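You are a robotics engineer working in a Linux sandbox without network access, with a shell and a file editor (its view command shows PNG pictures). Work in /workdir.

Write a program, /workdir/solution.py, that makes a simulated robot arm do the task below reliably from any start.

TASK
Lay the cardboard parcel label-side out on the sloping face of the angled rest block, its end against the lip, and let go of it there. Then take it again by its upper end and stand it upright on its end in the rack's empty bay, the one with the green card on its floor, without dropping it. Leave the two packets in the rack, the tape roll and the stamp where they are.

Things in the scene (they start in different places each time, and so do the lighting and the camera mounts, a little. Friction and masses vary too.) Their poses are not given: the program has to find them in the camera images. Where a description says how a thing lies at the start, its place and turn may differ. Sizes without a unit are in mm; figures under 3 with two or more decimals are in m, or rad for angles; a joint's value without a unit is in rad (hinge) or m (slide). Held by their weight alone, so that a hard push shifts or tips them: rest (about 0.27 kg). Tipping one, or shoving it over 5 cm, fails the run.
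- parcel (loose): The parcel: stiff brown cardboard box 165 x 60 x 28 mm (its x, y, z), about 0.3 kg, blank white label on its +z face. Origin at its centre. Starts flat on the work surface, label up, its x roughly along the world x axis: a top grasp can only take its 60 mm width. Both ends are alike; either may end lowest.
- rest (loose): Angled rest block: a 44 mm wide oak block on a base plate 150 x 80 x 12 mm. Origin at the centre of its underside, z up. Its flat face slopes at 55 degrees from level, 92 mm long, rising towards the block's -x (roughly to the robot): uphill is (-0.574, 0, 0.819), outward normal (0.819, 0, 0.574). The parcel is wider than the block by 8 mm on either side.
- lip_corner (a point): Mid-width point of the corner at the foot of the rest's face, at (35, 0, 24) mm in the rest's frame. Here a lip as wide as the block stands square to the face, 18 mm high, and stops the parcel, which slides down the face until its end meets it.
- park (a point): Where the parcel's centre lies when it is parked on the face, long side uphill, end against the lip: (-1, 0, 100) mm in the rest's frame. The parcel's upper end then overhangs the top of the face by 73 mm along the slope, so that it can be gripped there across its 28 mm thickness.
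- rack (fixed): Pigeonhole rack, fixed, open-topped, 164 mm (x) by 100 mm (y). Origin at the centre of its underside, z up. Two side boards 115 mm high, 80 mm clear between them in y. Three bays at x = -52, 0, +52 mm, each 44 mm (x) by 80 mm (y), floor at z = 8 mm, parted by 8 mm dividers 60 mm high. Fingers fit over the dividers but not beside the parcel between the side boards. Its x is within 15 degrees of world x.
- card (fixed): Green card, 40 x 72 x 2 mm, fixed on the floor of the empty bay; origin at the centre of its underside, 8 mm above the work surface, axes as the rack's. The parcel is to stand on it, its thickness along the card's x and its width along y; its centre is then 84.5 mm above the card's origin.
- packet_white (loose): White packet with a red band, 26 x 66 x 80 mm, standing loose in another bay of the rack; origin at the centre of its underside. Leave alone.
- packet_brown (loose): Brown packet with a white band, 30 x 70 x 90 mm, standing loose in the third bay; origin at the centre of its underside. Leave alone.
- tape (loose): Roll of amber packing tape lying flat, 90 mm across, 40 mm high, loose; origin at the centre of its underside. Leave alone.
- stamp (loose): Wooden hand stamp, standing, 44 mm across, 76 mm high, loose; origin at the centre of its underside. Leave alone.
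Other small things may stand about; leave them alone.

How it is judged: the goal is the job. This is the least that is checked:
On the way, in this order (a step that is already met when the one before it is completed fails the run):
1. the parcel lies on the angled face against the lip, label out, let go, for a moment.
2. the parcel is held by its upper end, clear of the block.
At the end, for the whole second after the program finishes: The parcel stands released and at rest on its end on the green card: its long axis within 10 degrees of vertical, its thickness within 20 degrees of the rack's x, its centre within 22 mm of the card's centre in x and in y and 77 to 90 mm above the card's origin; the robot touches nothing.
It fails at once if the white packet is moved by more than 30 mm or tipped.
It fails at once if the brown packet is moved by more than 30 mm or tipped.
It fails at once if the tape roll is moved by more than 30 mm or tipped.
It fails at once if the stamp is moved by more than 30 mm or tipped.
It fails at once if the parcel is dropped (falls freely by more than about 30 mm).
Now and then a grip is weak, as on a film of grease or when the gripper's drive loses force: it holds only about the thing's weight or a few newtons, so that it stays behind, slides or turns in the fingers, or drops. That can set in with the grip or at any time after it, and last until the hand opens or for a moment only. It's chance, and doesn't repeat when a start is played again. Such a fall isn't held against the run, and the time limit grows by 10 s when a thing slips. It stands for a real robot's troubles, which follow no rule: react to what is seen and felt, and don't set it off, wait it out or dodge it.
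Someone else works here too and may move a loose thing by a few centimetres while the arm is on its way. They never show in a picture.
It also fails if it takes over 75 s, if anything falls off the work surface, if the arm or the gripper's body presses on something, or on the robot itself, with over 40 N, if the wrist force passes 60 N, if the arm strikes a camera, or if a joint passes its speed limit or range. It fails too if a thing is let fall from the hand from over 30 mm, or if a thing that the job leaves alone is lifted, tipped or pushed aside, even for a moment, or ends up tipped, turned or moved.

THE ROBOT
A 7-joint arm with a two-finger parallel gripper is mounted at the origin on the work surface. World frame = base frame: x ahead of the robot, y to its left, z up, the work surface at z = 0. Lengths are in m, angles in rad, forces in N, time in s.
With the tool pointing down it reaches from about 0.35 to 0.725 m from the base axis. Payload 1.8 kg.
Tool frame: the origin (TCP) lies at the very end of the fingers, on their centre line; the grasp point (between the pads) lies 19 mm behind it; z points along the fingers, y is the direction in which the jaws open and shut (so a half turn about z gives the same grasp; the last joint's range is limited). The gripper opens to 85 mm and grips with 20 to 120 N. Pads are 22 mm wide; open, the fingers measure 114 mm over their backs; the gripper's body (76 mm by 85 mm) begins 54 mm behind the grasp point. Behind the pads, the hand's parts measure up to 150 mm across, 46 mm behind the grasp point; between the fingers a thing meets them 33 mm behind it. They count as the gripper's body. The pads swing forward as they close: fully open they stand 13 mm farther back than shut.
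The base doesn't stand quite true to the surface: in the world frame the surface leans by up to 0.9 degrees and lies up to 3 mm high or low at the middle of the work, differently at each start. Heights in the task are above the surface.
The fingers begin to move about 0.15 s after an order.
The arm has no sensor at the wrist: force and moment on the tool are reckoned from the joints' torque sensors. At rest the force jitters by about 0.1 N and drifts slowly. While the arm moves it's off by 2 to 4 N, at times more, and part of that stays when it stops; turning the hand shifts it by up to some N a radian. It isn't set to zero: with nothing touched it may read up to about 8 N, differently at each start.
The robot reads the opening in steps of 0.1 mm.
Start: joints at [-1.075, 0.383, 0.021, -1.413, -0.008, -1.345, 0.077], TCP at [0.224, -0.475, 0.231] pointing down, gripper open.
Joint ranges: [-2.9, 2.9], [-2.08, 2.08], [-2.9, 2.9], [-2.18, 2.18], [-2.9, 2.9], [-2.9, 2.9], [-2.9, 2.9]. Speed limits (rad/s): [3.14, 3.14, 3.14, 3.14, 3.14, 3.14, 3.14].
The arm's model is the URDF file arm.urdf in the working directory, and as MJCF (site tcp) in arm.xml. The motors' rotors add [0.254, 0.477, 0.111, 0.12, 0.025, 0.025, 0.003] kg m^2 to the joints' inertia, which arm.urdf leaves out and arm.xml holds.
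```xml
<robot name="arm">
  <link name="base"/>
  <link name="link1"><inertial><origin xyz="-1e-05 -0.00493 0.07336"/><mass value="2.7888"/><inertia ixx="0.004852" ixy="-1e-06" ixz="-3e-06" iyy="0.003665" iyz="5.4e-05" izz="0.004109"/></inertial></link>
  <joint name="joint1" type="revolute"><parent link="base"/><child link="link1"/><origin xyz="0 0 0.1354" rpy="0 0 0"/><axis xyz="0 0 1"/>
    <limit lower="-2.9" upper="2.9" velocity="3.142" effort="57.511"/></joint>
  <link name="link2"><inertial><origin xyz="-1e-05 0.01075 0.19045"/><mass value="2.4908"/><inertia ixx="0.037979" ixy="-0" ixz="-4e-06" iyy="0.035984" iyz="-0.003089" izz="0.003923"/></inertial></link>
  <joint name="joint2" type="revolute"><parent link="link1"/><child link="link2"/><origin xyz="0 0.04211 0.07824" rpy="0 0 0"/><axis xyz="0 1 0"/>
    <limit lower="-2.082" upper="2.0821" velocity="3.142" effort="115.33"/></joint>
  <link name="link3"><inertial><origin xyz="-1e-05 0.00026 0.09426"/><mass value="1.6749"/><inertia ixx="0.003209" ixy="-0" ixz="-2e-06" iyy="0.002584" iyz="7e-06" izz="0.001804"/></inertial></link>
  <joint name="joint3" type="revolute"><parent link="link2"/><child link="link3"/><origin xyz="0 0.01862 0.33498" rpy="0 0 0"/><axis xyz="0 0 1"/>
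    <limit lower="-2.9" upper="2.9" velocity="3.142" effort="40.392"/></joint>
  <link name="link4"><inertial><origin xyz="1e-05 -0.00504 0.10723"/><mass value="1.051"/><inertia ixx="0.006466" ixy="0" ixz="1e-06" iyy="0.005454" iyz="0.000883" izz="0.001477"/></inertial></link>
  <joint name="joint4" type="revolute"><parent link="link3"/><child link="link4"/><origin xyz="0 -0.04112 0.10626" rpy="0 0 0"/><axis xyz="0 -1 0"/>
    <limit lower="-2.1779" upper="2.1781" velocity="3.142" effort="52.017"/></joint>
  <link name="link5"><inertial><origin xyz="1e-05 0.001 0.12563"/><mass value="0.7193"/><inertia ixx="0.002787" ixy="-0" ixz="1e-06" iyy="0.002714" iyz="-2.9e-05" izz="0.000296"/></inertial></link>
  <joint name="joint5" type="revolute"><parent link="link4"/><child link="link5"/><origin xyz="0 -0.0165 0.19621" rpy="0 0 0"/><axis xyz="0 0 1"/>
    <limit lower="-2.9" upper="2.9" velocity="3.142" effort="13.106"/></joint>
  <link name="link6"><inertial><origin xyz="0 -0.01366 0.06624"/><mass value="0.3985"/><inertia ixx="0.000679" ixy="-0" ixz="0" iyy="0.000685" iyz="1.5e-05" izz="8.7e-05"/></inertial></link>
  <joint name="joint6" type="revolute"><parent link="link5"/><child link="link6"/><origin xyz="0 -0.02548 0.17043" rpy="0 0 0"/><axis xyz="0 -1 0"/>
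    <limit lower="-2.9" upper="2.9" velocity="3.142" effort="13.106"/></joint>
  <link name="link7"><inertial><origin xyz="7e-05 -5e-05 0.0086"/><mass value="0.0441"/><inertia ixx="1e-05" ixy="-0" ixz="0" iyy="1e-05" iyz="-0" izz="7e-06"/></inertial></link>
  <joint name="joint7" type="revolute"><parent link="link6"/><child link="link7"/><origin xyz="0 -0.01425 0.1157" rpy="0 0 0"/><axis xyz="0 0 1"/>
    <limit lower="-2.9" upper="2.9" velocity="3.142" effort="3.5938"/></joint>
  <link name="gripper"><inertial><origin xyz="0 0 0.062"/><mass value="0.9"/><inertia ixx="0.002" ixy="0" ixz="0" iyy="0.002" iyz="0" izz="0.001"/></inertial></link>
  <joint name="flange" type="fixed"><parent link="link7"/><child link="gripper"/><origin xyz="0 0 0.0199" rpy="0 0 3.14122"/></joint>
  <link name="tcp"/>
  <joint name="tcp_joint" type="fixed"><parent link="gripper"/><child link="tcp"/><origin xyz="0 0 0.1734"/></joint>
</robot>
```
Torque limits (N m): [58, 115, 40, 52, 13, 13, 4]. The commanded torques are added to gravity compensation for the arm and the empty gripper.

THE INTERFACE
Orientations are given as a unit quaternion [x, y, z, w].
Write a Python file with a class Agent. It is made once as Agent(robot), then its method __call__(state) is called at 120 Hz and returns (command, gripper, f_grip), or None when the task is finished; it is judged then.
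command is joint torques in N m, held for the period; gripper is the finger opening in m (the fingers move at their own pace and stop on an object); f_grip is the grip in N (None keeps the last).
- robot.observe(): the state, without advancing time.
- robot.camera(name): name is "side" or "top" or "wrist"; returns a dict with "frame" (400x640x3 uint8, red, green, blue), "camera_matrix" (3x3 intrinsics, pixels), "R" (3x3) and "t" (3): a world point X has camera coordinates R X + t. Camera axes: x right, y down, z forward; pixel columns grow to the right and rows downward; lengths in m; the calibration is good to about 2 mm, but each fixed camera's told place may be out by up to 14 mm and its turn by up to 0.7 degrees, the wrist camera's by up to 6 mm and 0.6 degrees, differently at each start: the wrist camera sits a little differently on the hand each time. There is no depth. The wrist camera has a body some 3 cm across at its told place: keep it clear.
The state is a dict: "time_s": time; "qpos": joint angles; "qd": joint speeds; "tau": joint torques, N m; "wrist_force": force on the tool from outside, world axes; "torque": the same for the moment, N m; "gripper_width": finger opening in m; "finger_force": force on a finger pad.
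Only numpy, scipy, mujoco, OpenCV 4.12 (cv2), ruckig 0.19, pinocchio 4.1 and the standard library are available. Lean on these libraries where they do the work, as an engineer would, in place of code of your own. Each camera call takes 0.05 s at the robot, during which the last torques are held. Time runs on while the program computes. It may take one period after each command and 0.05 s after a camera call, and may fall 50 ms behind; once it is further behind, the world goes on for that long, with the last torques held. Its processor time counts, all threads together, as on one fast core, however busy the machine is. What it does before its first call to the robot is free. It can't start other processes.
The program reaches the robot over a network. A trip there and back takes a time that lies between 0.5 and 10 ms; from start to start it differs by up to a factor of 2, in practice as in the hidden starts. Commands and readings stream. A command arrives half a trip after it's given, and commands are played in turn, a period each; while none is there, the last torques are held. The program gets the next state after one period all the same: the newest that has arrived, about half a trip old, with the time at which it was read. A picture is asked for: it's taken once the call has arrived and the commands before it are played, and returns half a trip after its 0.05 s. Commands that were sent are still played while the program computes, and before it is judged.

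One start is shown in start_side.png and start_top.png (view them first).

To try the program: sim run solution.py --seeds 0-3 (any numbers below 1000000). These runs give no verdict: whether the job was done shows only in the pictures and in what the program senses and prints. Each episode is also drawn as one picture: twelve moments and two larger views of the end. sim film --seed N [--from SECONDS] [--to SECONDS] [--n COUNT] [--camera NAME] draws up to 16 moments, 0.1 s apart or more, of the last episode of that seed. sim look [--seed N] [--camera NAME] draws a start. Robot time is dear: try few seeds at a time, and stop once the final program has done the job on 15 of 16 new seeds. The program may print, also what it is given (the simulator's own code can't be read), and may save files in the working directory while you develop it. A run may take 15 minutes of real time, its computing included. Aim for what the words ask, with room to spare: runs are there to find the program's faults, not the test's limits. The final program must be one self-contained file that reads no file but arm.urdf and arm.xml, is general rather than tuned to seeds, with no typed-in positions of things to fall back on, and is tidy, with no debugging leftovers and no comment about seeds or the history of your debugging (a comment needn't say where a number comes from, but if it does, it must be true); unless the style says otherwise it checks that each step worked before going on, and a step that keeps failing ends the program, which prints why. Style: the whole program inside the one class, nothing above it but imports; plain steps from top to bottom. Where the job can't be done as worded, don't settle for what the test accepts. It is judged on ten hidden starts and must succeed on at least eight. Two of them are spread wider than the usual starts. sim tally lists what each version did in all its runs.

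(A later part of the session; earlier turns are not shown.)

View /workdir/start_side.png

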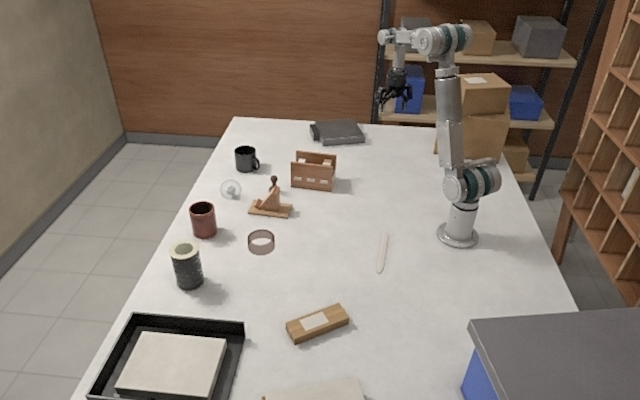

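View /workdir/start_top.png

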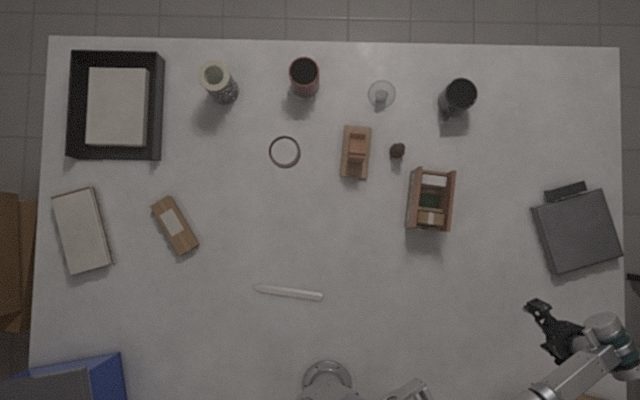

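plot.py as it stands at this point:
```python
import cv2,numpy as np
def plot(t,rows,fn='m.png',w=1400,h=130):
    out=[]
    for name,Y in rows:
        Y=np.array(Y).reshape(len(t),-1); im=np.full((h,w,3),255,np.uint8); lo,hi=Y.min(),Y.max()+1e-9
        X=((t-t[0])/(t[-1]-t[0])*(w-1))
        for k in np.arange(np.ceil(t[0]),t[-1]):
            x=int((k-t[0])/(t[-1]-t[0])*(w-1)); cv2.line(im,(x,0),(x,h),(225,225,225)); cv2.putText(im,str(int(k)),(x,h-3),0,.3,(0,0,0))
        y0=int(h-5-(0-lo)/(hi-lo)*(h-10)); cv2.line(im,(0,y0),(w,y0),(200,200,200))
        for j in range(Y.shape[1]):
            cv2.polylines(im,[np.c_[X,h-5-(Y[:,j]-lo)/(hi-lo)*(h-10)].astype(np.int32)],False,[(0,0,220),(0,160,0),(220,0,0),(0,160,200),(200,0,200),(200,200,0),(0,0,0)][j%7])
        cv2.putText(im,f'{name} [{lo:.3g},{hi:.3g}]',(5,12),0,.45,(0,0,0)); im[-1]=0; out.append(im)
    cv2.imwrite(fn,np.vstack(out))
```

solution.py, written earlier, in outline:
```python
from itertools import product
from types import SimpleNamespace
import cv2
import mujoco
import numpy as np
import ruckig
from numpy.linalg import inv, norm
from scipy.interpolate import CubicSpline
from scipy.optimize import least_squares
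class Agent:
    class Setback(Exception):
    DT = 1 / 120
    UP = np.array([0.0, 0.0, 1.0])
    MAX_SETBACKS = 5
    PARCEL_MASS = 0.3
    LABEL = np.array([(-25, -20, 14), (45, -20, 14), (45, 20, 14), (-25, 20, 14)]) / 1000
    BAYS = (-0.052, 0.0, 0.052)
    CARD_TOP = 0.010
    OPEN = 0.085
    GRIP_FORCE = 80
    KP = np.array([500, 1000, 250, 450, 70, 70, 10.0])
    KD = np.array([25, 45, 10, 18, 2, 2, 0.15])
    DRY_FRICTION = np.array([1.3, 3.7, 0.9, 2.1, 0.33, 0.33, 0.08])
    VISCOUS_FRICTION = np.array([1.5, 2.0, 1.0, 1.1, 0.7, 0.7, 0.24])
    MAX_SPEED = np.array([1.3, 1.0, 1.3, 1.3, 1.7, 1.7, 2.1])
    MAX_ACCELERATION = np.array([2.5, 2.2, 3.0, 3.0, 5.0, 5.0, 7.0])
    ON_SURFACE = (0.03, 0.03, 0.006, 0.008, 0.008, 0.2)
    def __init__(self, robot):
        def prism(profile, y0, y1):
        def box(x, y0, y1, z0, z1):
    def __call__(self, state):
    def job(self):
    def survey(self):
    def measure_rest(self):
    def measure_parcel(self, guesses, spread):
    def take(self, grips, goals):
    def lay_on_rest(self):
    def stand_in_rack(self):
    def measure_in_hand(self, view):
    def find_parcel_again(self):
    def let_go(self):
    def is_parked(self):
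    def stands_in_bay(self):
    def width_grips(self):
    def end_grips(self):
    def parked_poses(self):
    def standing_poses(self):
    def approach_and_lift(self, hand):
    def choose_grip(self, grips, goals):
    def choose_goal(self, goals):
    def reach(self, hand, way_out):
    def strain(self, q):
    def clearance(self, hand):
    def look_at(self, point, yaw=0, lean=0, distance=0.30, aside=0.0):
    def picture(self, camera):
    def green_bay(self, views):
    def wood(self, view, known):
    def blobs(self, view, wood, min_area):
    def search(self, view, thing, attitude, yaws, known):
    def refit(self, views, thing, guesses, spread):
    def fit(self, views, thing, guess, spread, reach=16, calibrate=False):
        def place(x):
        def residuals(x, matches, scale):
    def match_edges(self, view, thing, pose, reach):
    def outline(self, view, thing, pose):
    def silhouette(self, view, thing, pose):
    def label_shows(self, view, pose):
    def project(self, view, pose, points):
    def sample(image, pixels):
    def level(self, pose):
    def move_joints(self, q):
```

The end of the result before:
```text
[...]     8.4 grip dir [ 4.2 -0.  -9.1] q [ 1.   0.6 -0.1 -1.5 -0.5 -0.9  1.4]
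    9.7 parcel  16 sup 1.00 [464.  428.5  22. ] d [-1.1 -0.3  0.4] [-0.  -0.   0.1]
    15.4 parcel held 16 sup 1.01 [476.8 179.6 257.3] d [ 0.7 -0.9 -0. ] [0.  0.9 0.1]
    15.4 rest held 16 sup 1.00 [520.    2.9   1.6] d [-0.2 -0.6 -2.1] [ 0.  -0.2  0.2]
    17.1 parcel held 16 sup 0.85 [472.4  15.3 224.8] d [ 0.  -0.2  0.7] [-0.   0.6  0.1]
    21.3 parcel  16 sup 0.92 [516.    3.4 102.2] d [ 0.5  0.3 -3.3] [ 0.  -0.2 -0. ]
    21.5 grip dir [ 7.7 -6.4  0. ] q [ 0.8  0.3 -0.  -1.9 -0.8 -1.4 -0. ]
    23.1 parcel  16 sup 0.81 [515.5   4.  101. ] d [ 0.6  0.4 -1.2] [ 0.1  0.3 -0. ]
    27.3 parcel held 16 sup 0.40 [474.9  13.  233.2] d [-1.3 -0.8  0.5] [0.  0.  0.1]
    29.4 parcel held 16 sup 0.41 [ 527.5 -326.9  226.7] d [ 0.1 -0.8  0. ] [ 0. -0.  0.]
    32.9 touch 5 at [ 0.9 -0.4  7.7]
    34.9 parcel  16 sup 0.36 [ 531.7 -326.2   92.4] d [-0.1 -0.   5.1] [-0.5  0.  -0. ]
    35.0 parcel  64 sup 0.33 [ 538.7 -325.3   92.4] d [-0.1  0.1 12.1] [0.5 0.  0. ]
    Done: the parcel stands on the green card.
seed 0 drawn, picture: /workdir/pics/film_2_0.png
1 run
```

```bash
cd /workdir; cat > show.py <<'E'
import sys,pickle,glob,cv2,numpy as np
from solution import *
from plot import plot
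def drain(g):
    try:
        while True: next(g)
    except StopIteration as e: return e.value
def load(n):
    D=pickle.load(open(glob.glob(f'data/run{int(n):03d}*')[0],'rb')); a=Agent(None); a.mount_fix=D['fix']; a.mount=D['mount']; a.rack=D['rack']; a.settle=lambda:iter(())
    def view(i):
        t,nm,c=D['shots'][i]; a.robot=SimpleNamespace(camera=lambda _:c); v=drain(a.picture(nm)); v.frame=c['frame']; v.t=t; return v
    return D,a,view
def draw(a,v,thing,T,im):
    P,N=a.outline(v,thing,T)
    for p in a.project(v,T,P): cv2.circle(im,tuple(p.round().astype(int).tolist()),1,(0,255,0) if thing!='rest' else (255,0,0),-1)
if __name__=='__main__':
    D,a,view=load(sys.argv[1]); ims={}; last={}; t0=float(sys.argv[2]) if len(sys.argv)>2 else 0
    for ids,thing,g,T,sup,*_ in D['fits']:
        for i in ids:
            if (i,thing) not in last or sup>last[i,thing][1] or thing=='rack': last[i,thing]=T,sup
    for (i,thing),(T,sup) in last.items():
        v=view(i)
        if v.t<t0: continue
        im=ims.setdefault(i,v.frame[...,::-1].copy()); draw(a,v,thing,T,im); cv2.putText(im,'%d t=%.1f'%(i,v.t),(5,20),0,.6,(0,0,255))
    I=list(ims.values())[:15]; I+=[I[0]*0]*(-len(I)%3)
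    cv2.imwrite('m.png',np.vstack([np.hstack(I[i:i+3]) for i in range(0,len(I),3)]))
    L=D['log']; L=L[L[:,0]>t0]
    plot(L[:,0],[('e123',(L[:,15:18]-L[:,1:4])*1e3),('e456',(L[:,18:21]-L[:,4:7])*1e3),('e7',(L[:,21]-L[:,7])*1e3),('tcp err',L[:,41:44]*1e3),('z',L[:,46]),('F',L[:,36:39]),('w',L[:,39]),('ff',L[:,40])],'m2.png',w=1800)
E
python3 show.py 1
```

View /workdir/m.png

View /workdir/m2.png

View /workdir/pics/film_2_0.png

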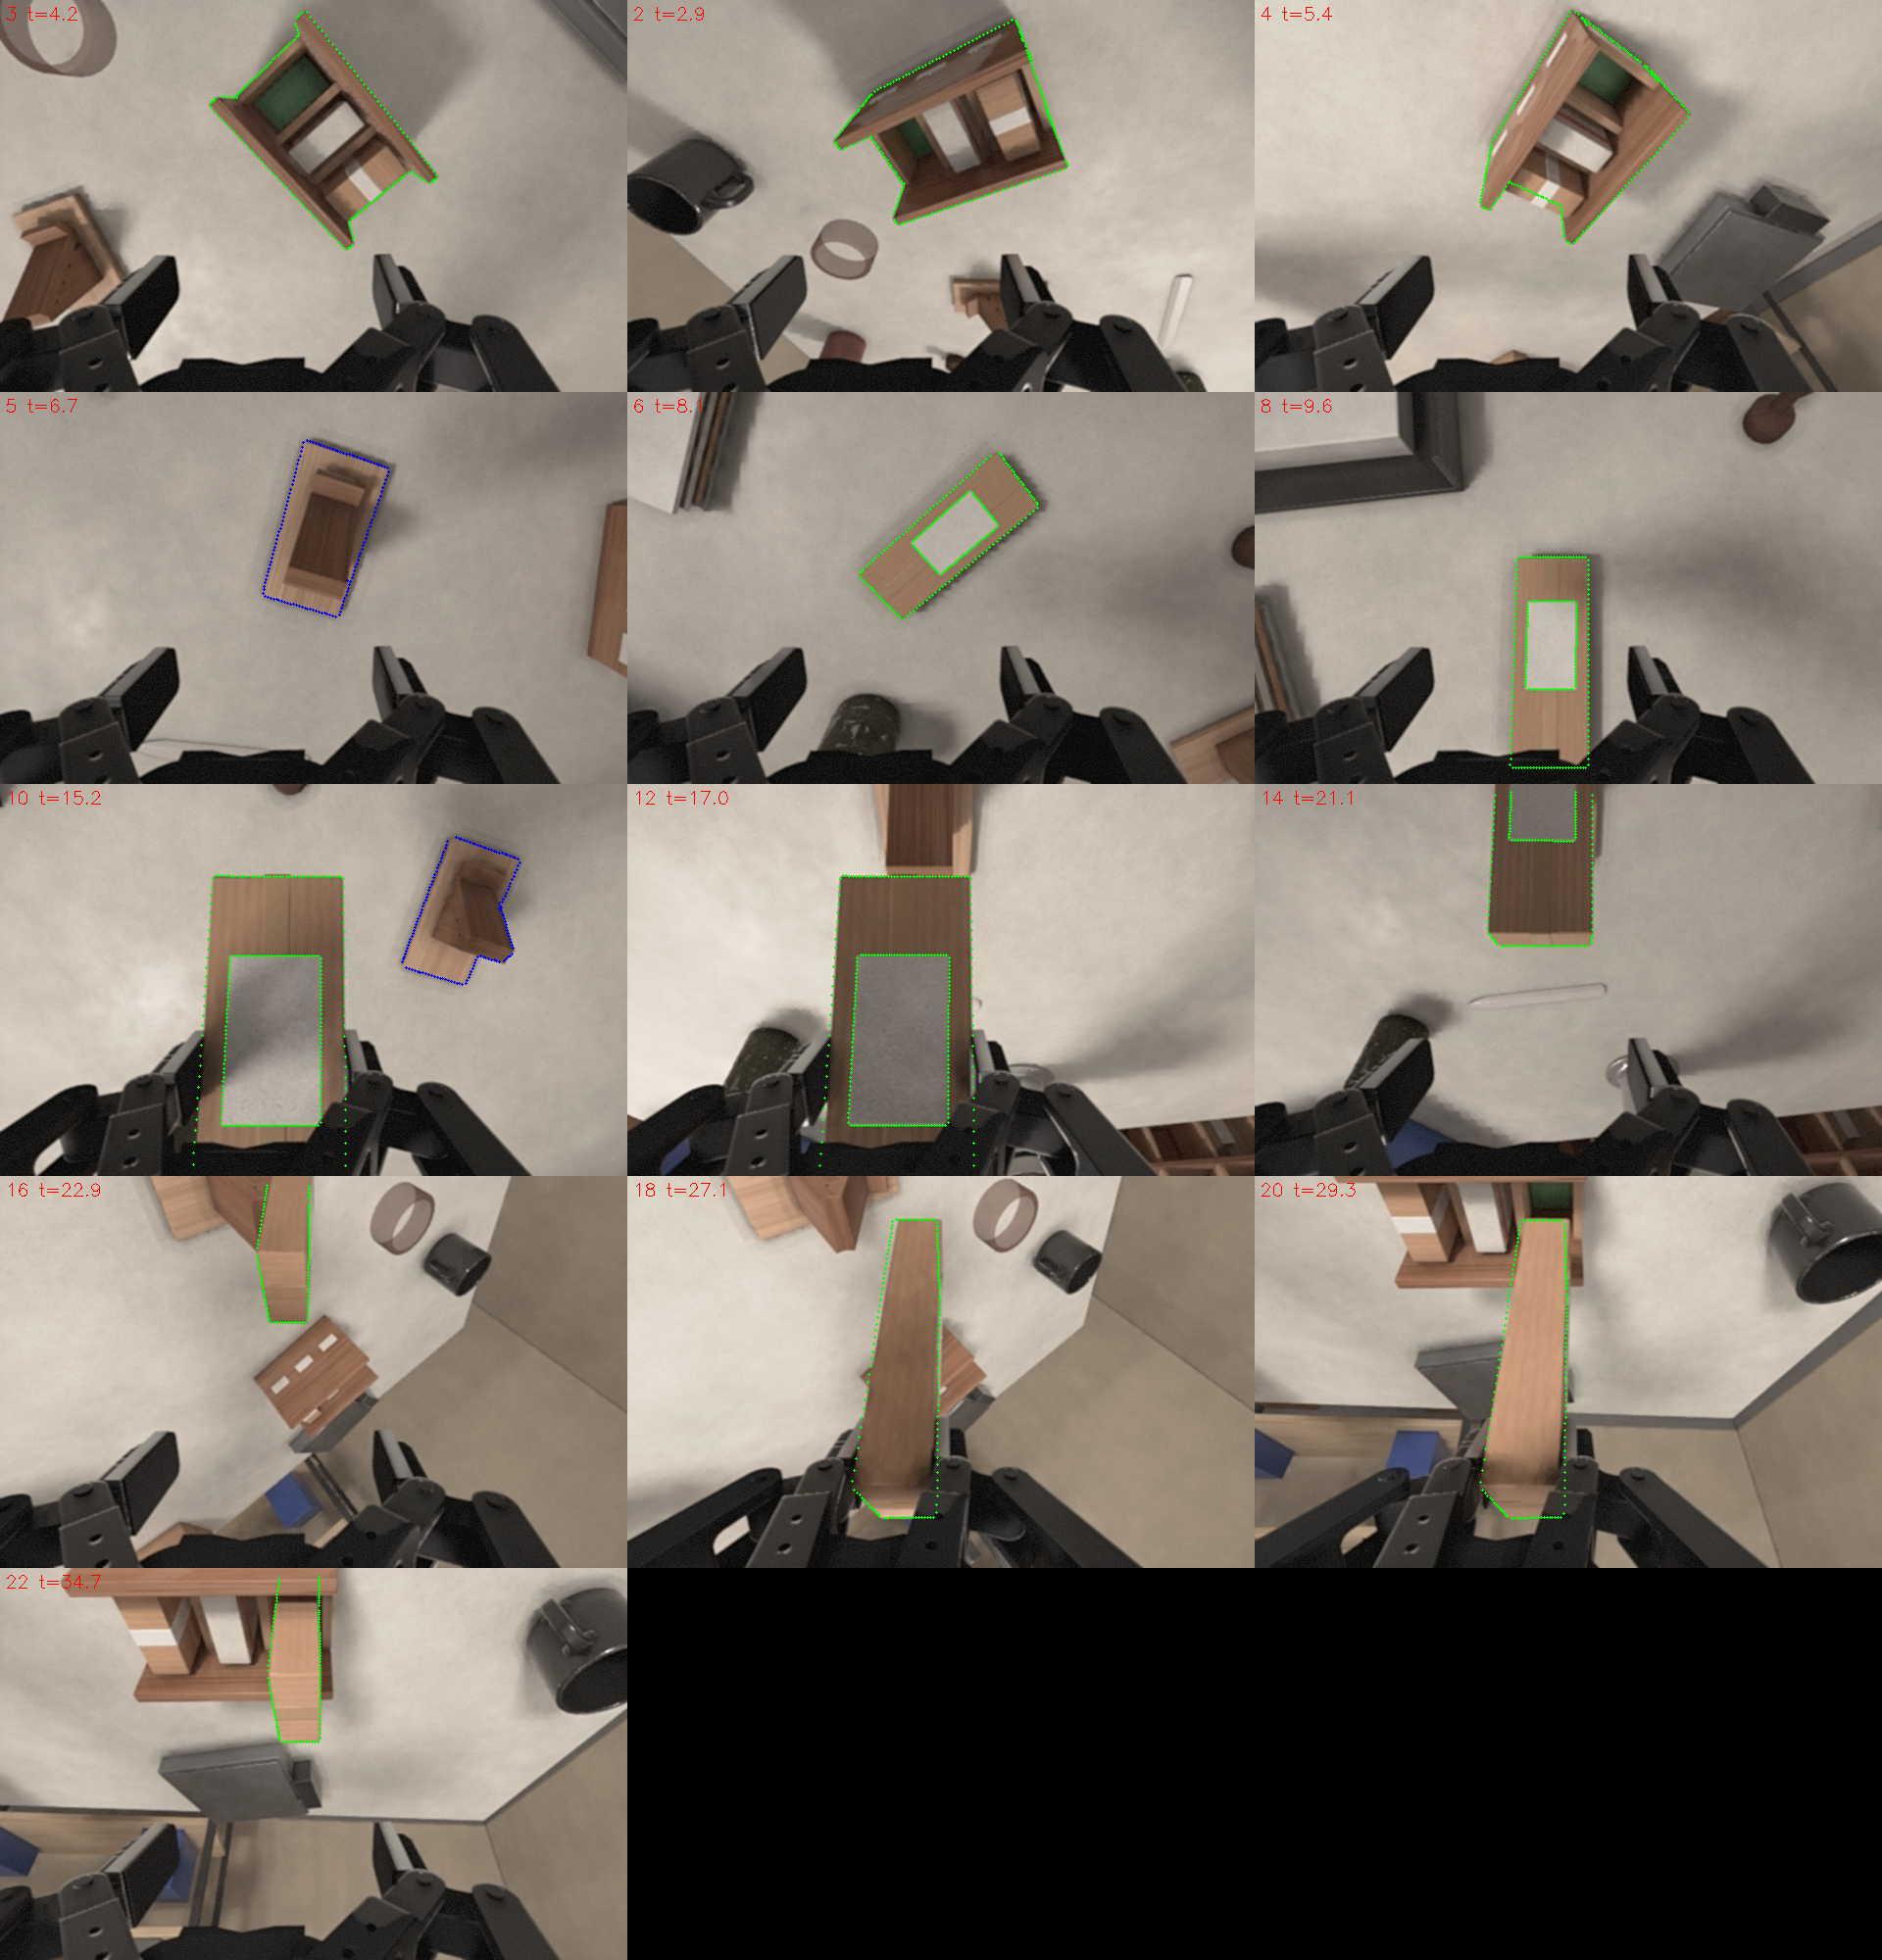

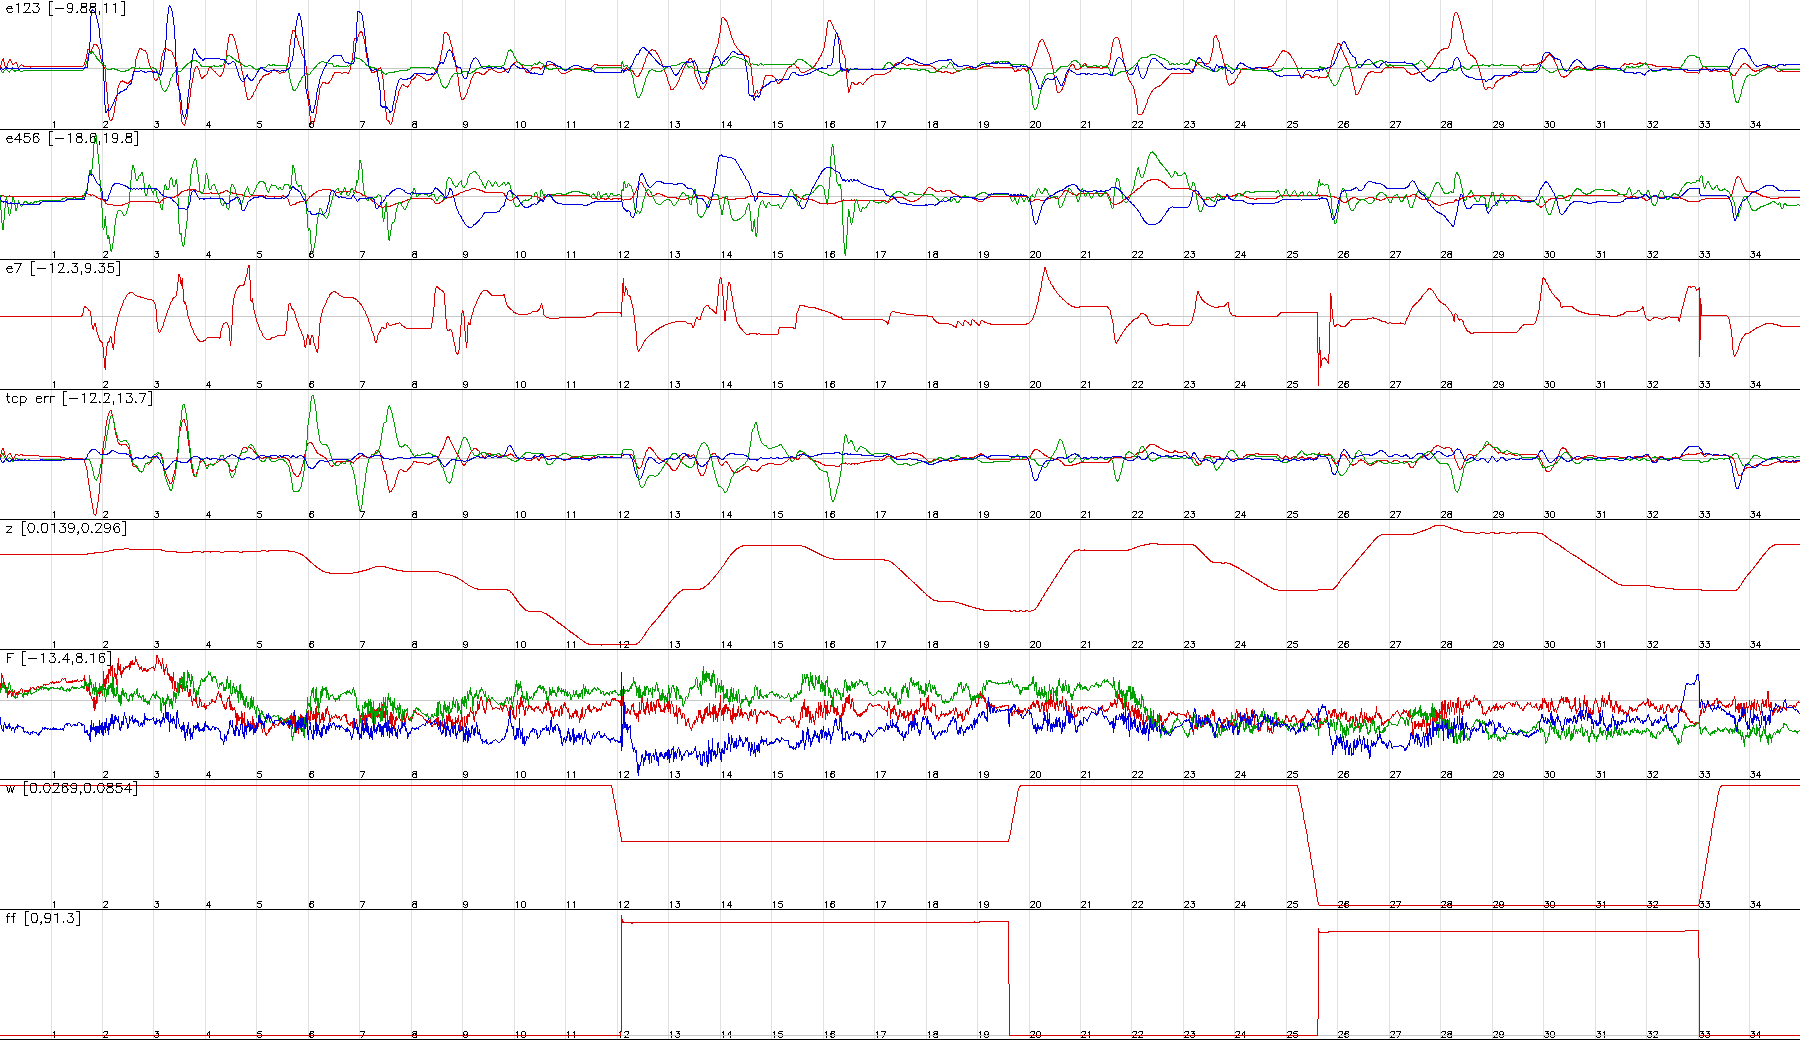

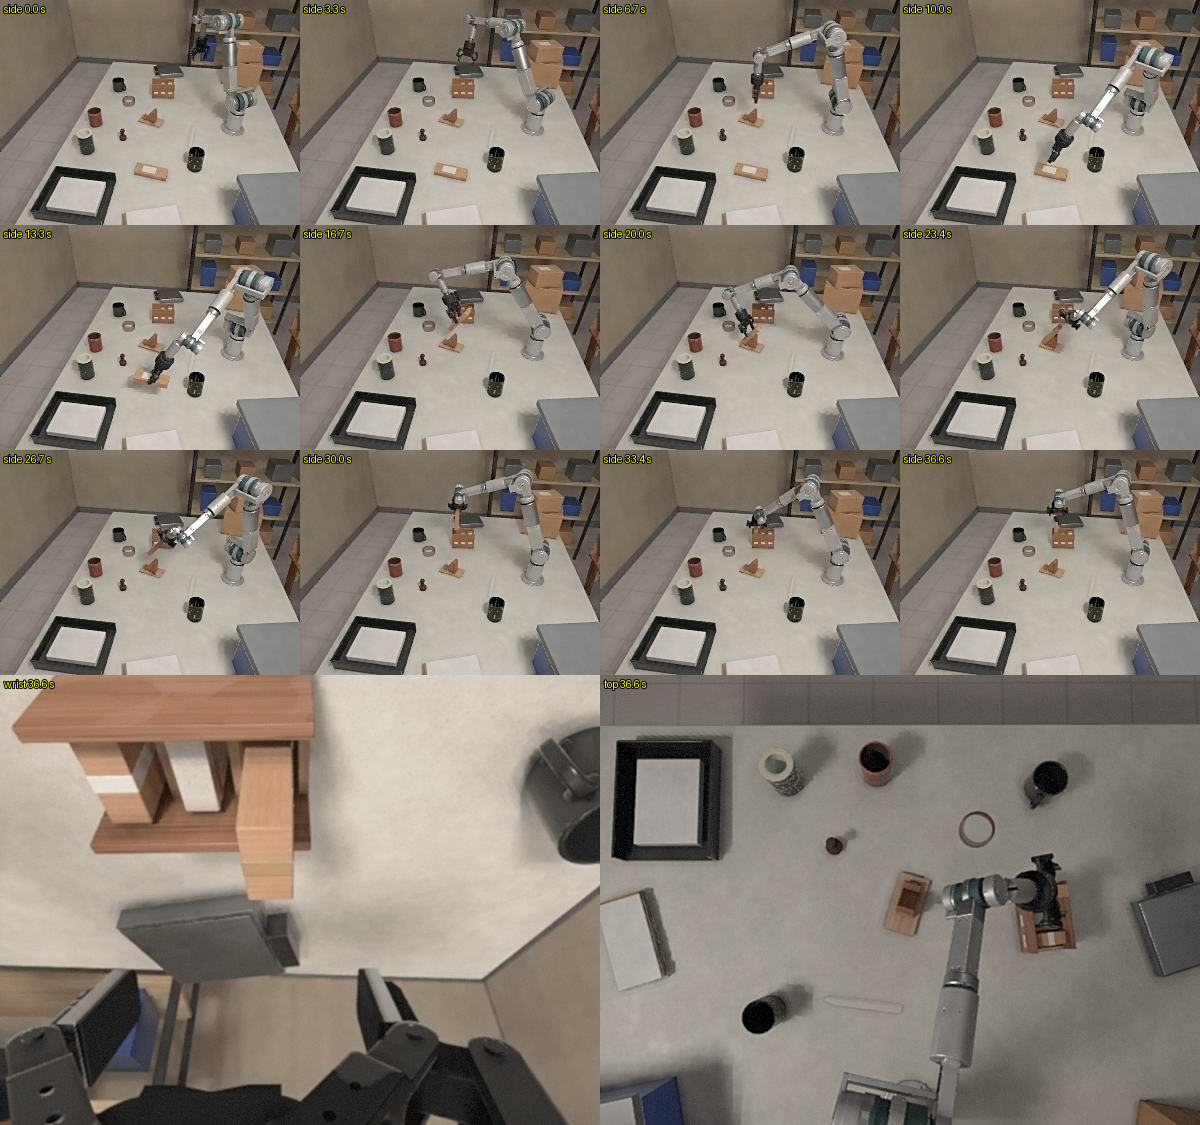

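```bash
cd /workdir; cat > t6.py <<'E'
from show import *
np.set_printoptions(precision=1,suppress=True,linewidth=200)
D,a,view=load(1); out=[]
for ids,thing,g,T,sup,sp,_ in D['fits']:
    if ids[0] in (10,12,14,16,18,20,22) and thing=='parcel':
        v=view(ids[0])
        for sp in (sp,(.003,.003,.002,.02,.02,.02),(.01,.01,.01,.1,.1,.1)):
            T,s=drain(a.fit([v],thing,g,sp)); d=inv(g)@T; h=inv(inv(v.world_to_camera)@inv(a.mount))@T
            print(ids,'%.2f'%s,d[:3,3]*1e3,np.degrees(cv2.Rodrigues(d[:3,:3])[0].ravel()),'hand',h[:3,3]*1e3,np.degrees(h[1,:3]))
        if ids[0] in (16,18,20):
            im=v.frame[...,::-1].copy(); im=cv2.resize(im,None,fx=3,fy=3,interpolation=cv2.INTER_CUBIC)
            for p in a.project(v,T,a.outline(v,thing,T)[0]): cv2.circle(im,tuple((p*3+1).round().astype(int).tolist()),1,(0,255,0),-1)
            out.append(im[:1100,560:1100])
cv2.imwrite('m.png',np.hstack(out))
E
python3 t6.py
```

View /workdir/m.png

```text
[10] 1.01 [ 0.7 -0.9 -0. ] [0.  0.9 0.1] hand [ -4.2   0.9 -10. ] [  0.4 -57.3  -0.1]
[10] 1.00 [ 0.7 -1.   0.2] [0.1 1.2 0.5] hand [ -4.    1.  -10.3] [  0.1 -57.3   0. ]
[10] 1.00 [ 0.7 -1.   0.5] [0.2 1.7 0.5] hand [ -3.9   1.  -10.5] [ -0.  -57.3   0.1]
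[12] 0.85 [ 0.  -0.2  0.7] [-0.   0.6  0.1] hand [ -3.9   1.1 -10.6] [  0.3 -57.3  -0.1]
[12] 0.86 [ 0.  -0.2  0.8] [-0.   0.7  0.4] hand [ -3.8   1.1 -10.7] [ -0.  -57.3  -0.1]
[12] 0.86 [ 0.  -0.2  1. ] [0.2 1.1 0.4] hand [ -3.7   1.1 -10.9] [ -0.  -57.3   0.1]
[14] 0.92 [ 0.5  0.3 -3.3] [ 0.  -0.2 -0. ] hand [114.    1.2  91.4] [  0.4 -57.3   0.1]
[14] 0.92 [ 0.3  0.2 -2.3] [-0.  -1.  -0.1] hand [114.3   1.3  90.5] [  0.4 -57.3   0. ]
[14] 0.92 [ 0.5  0.2 -1.8] [ 0.  -2.4 -0.1] hand [114.7   1.3  90.1] [  0.5 -57.3   0.1]
[16] 0.81 [ 0.6  0.4 -1.2] [ 0.1  0.3 -0. ] hand [115.8  -3.3 139.3] [-0.6  0.4 57.3]
[16] 0.81 [ 0.4  0.6 -1.2] [ 0.2  0.4 -0. ] hand [115.9  -3.3 139. ] [-0.7  0.5 57.3]
[16] 0.82 [-0.2  1.7 -1.3] [0.2 0.5 0.4] hand [116.3  -3.3 137.9] [-0.8  0.6 57.3]
[18] 0.40 [-1.3 -0.8  0.5] [0.  0.  0.1] hand [31.4  0.5 38.5] [-0.4 -0.  57.3]
[18] 0.69 [-1.2 -0.6  1.5] [ 1.3 -1.  -0.1] hand [31.6  1.5 38.5] [ 0.6  1.2 57.3]
[18] 0.78 [-2.4  1.3  1.8] [ 1.9 -0.8 -1.1] hand [32.3  1.9 36.4] [ 0.4  1.8 57.3]
[20] 0.41 [ 0.1 -0.8  0. ] [ 0. -0.  0.] hand [30.9  0.5 39.1] [-0.4  0.  57.3]
[20] 0.47 [ 0.1 -1.4  0. ] [ 0.8 -0.5  0. ] hand [30.4  0.5 39.5] [ 0.1  0.8 57.3]
[20] 0.47 [ 0.4 -1.4  0.2] [ 2.3 -1.1 -0.9] hand [30.7  0.7 39.7] [ 0.7  2.2 57.2]
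[22] 0.36 [-0.1 -0.   5.1] [-0.5  0.  -0. ] hand [ 99.4   5.7 121.8] [-0.4 -0.7 57.3]
[22] 0.45 [-0.  -0.1  3.1] [-0.   1.4  0. ] hand [ 99.3   3.8 122. ] [-1.8 -0.2 57.3]
[22] 0.36 [-0.3 -0.1  5.7] [-0.4 -0.4 -0.4] hand [ 99.2   6.3 121.7] [ 0.  -0.6 57.3]
[22] 0.36 [-0.1 -0.   5.1] [-0.5  0.  -0. ] hand [ 99.4   5.7 121.8] [-0.4 -0.7 57.3]
[22] 0.45 [-0.  -0.1  3.1] [-0.   1.4  0. ] hand [ 99.3   3.8 122. ] [-1.8 -0.2 57.3]
[22] 0.36 [-0.3 -0.1  5.7] [-0.4 -0.4 -0.4] hand [ 99.2   6.3 121.7] [ 0.  -0.6 57.3]
```

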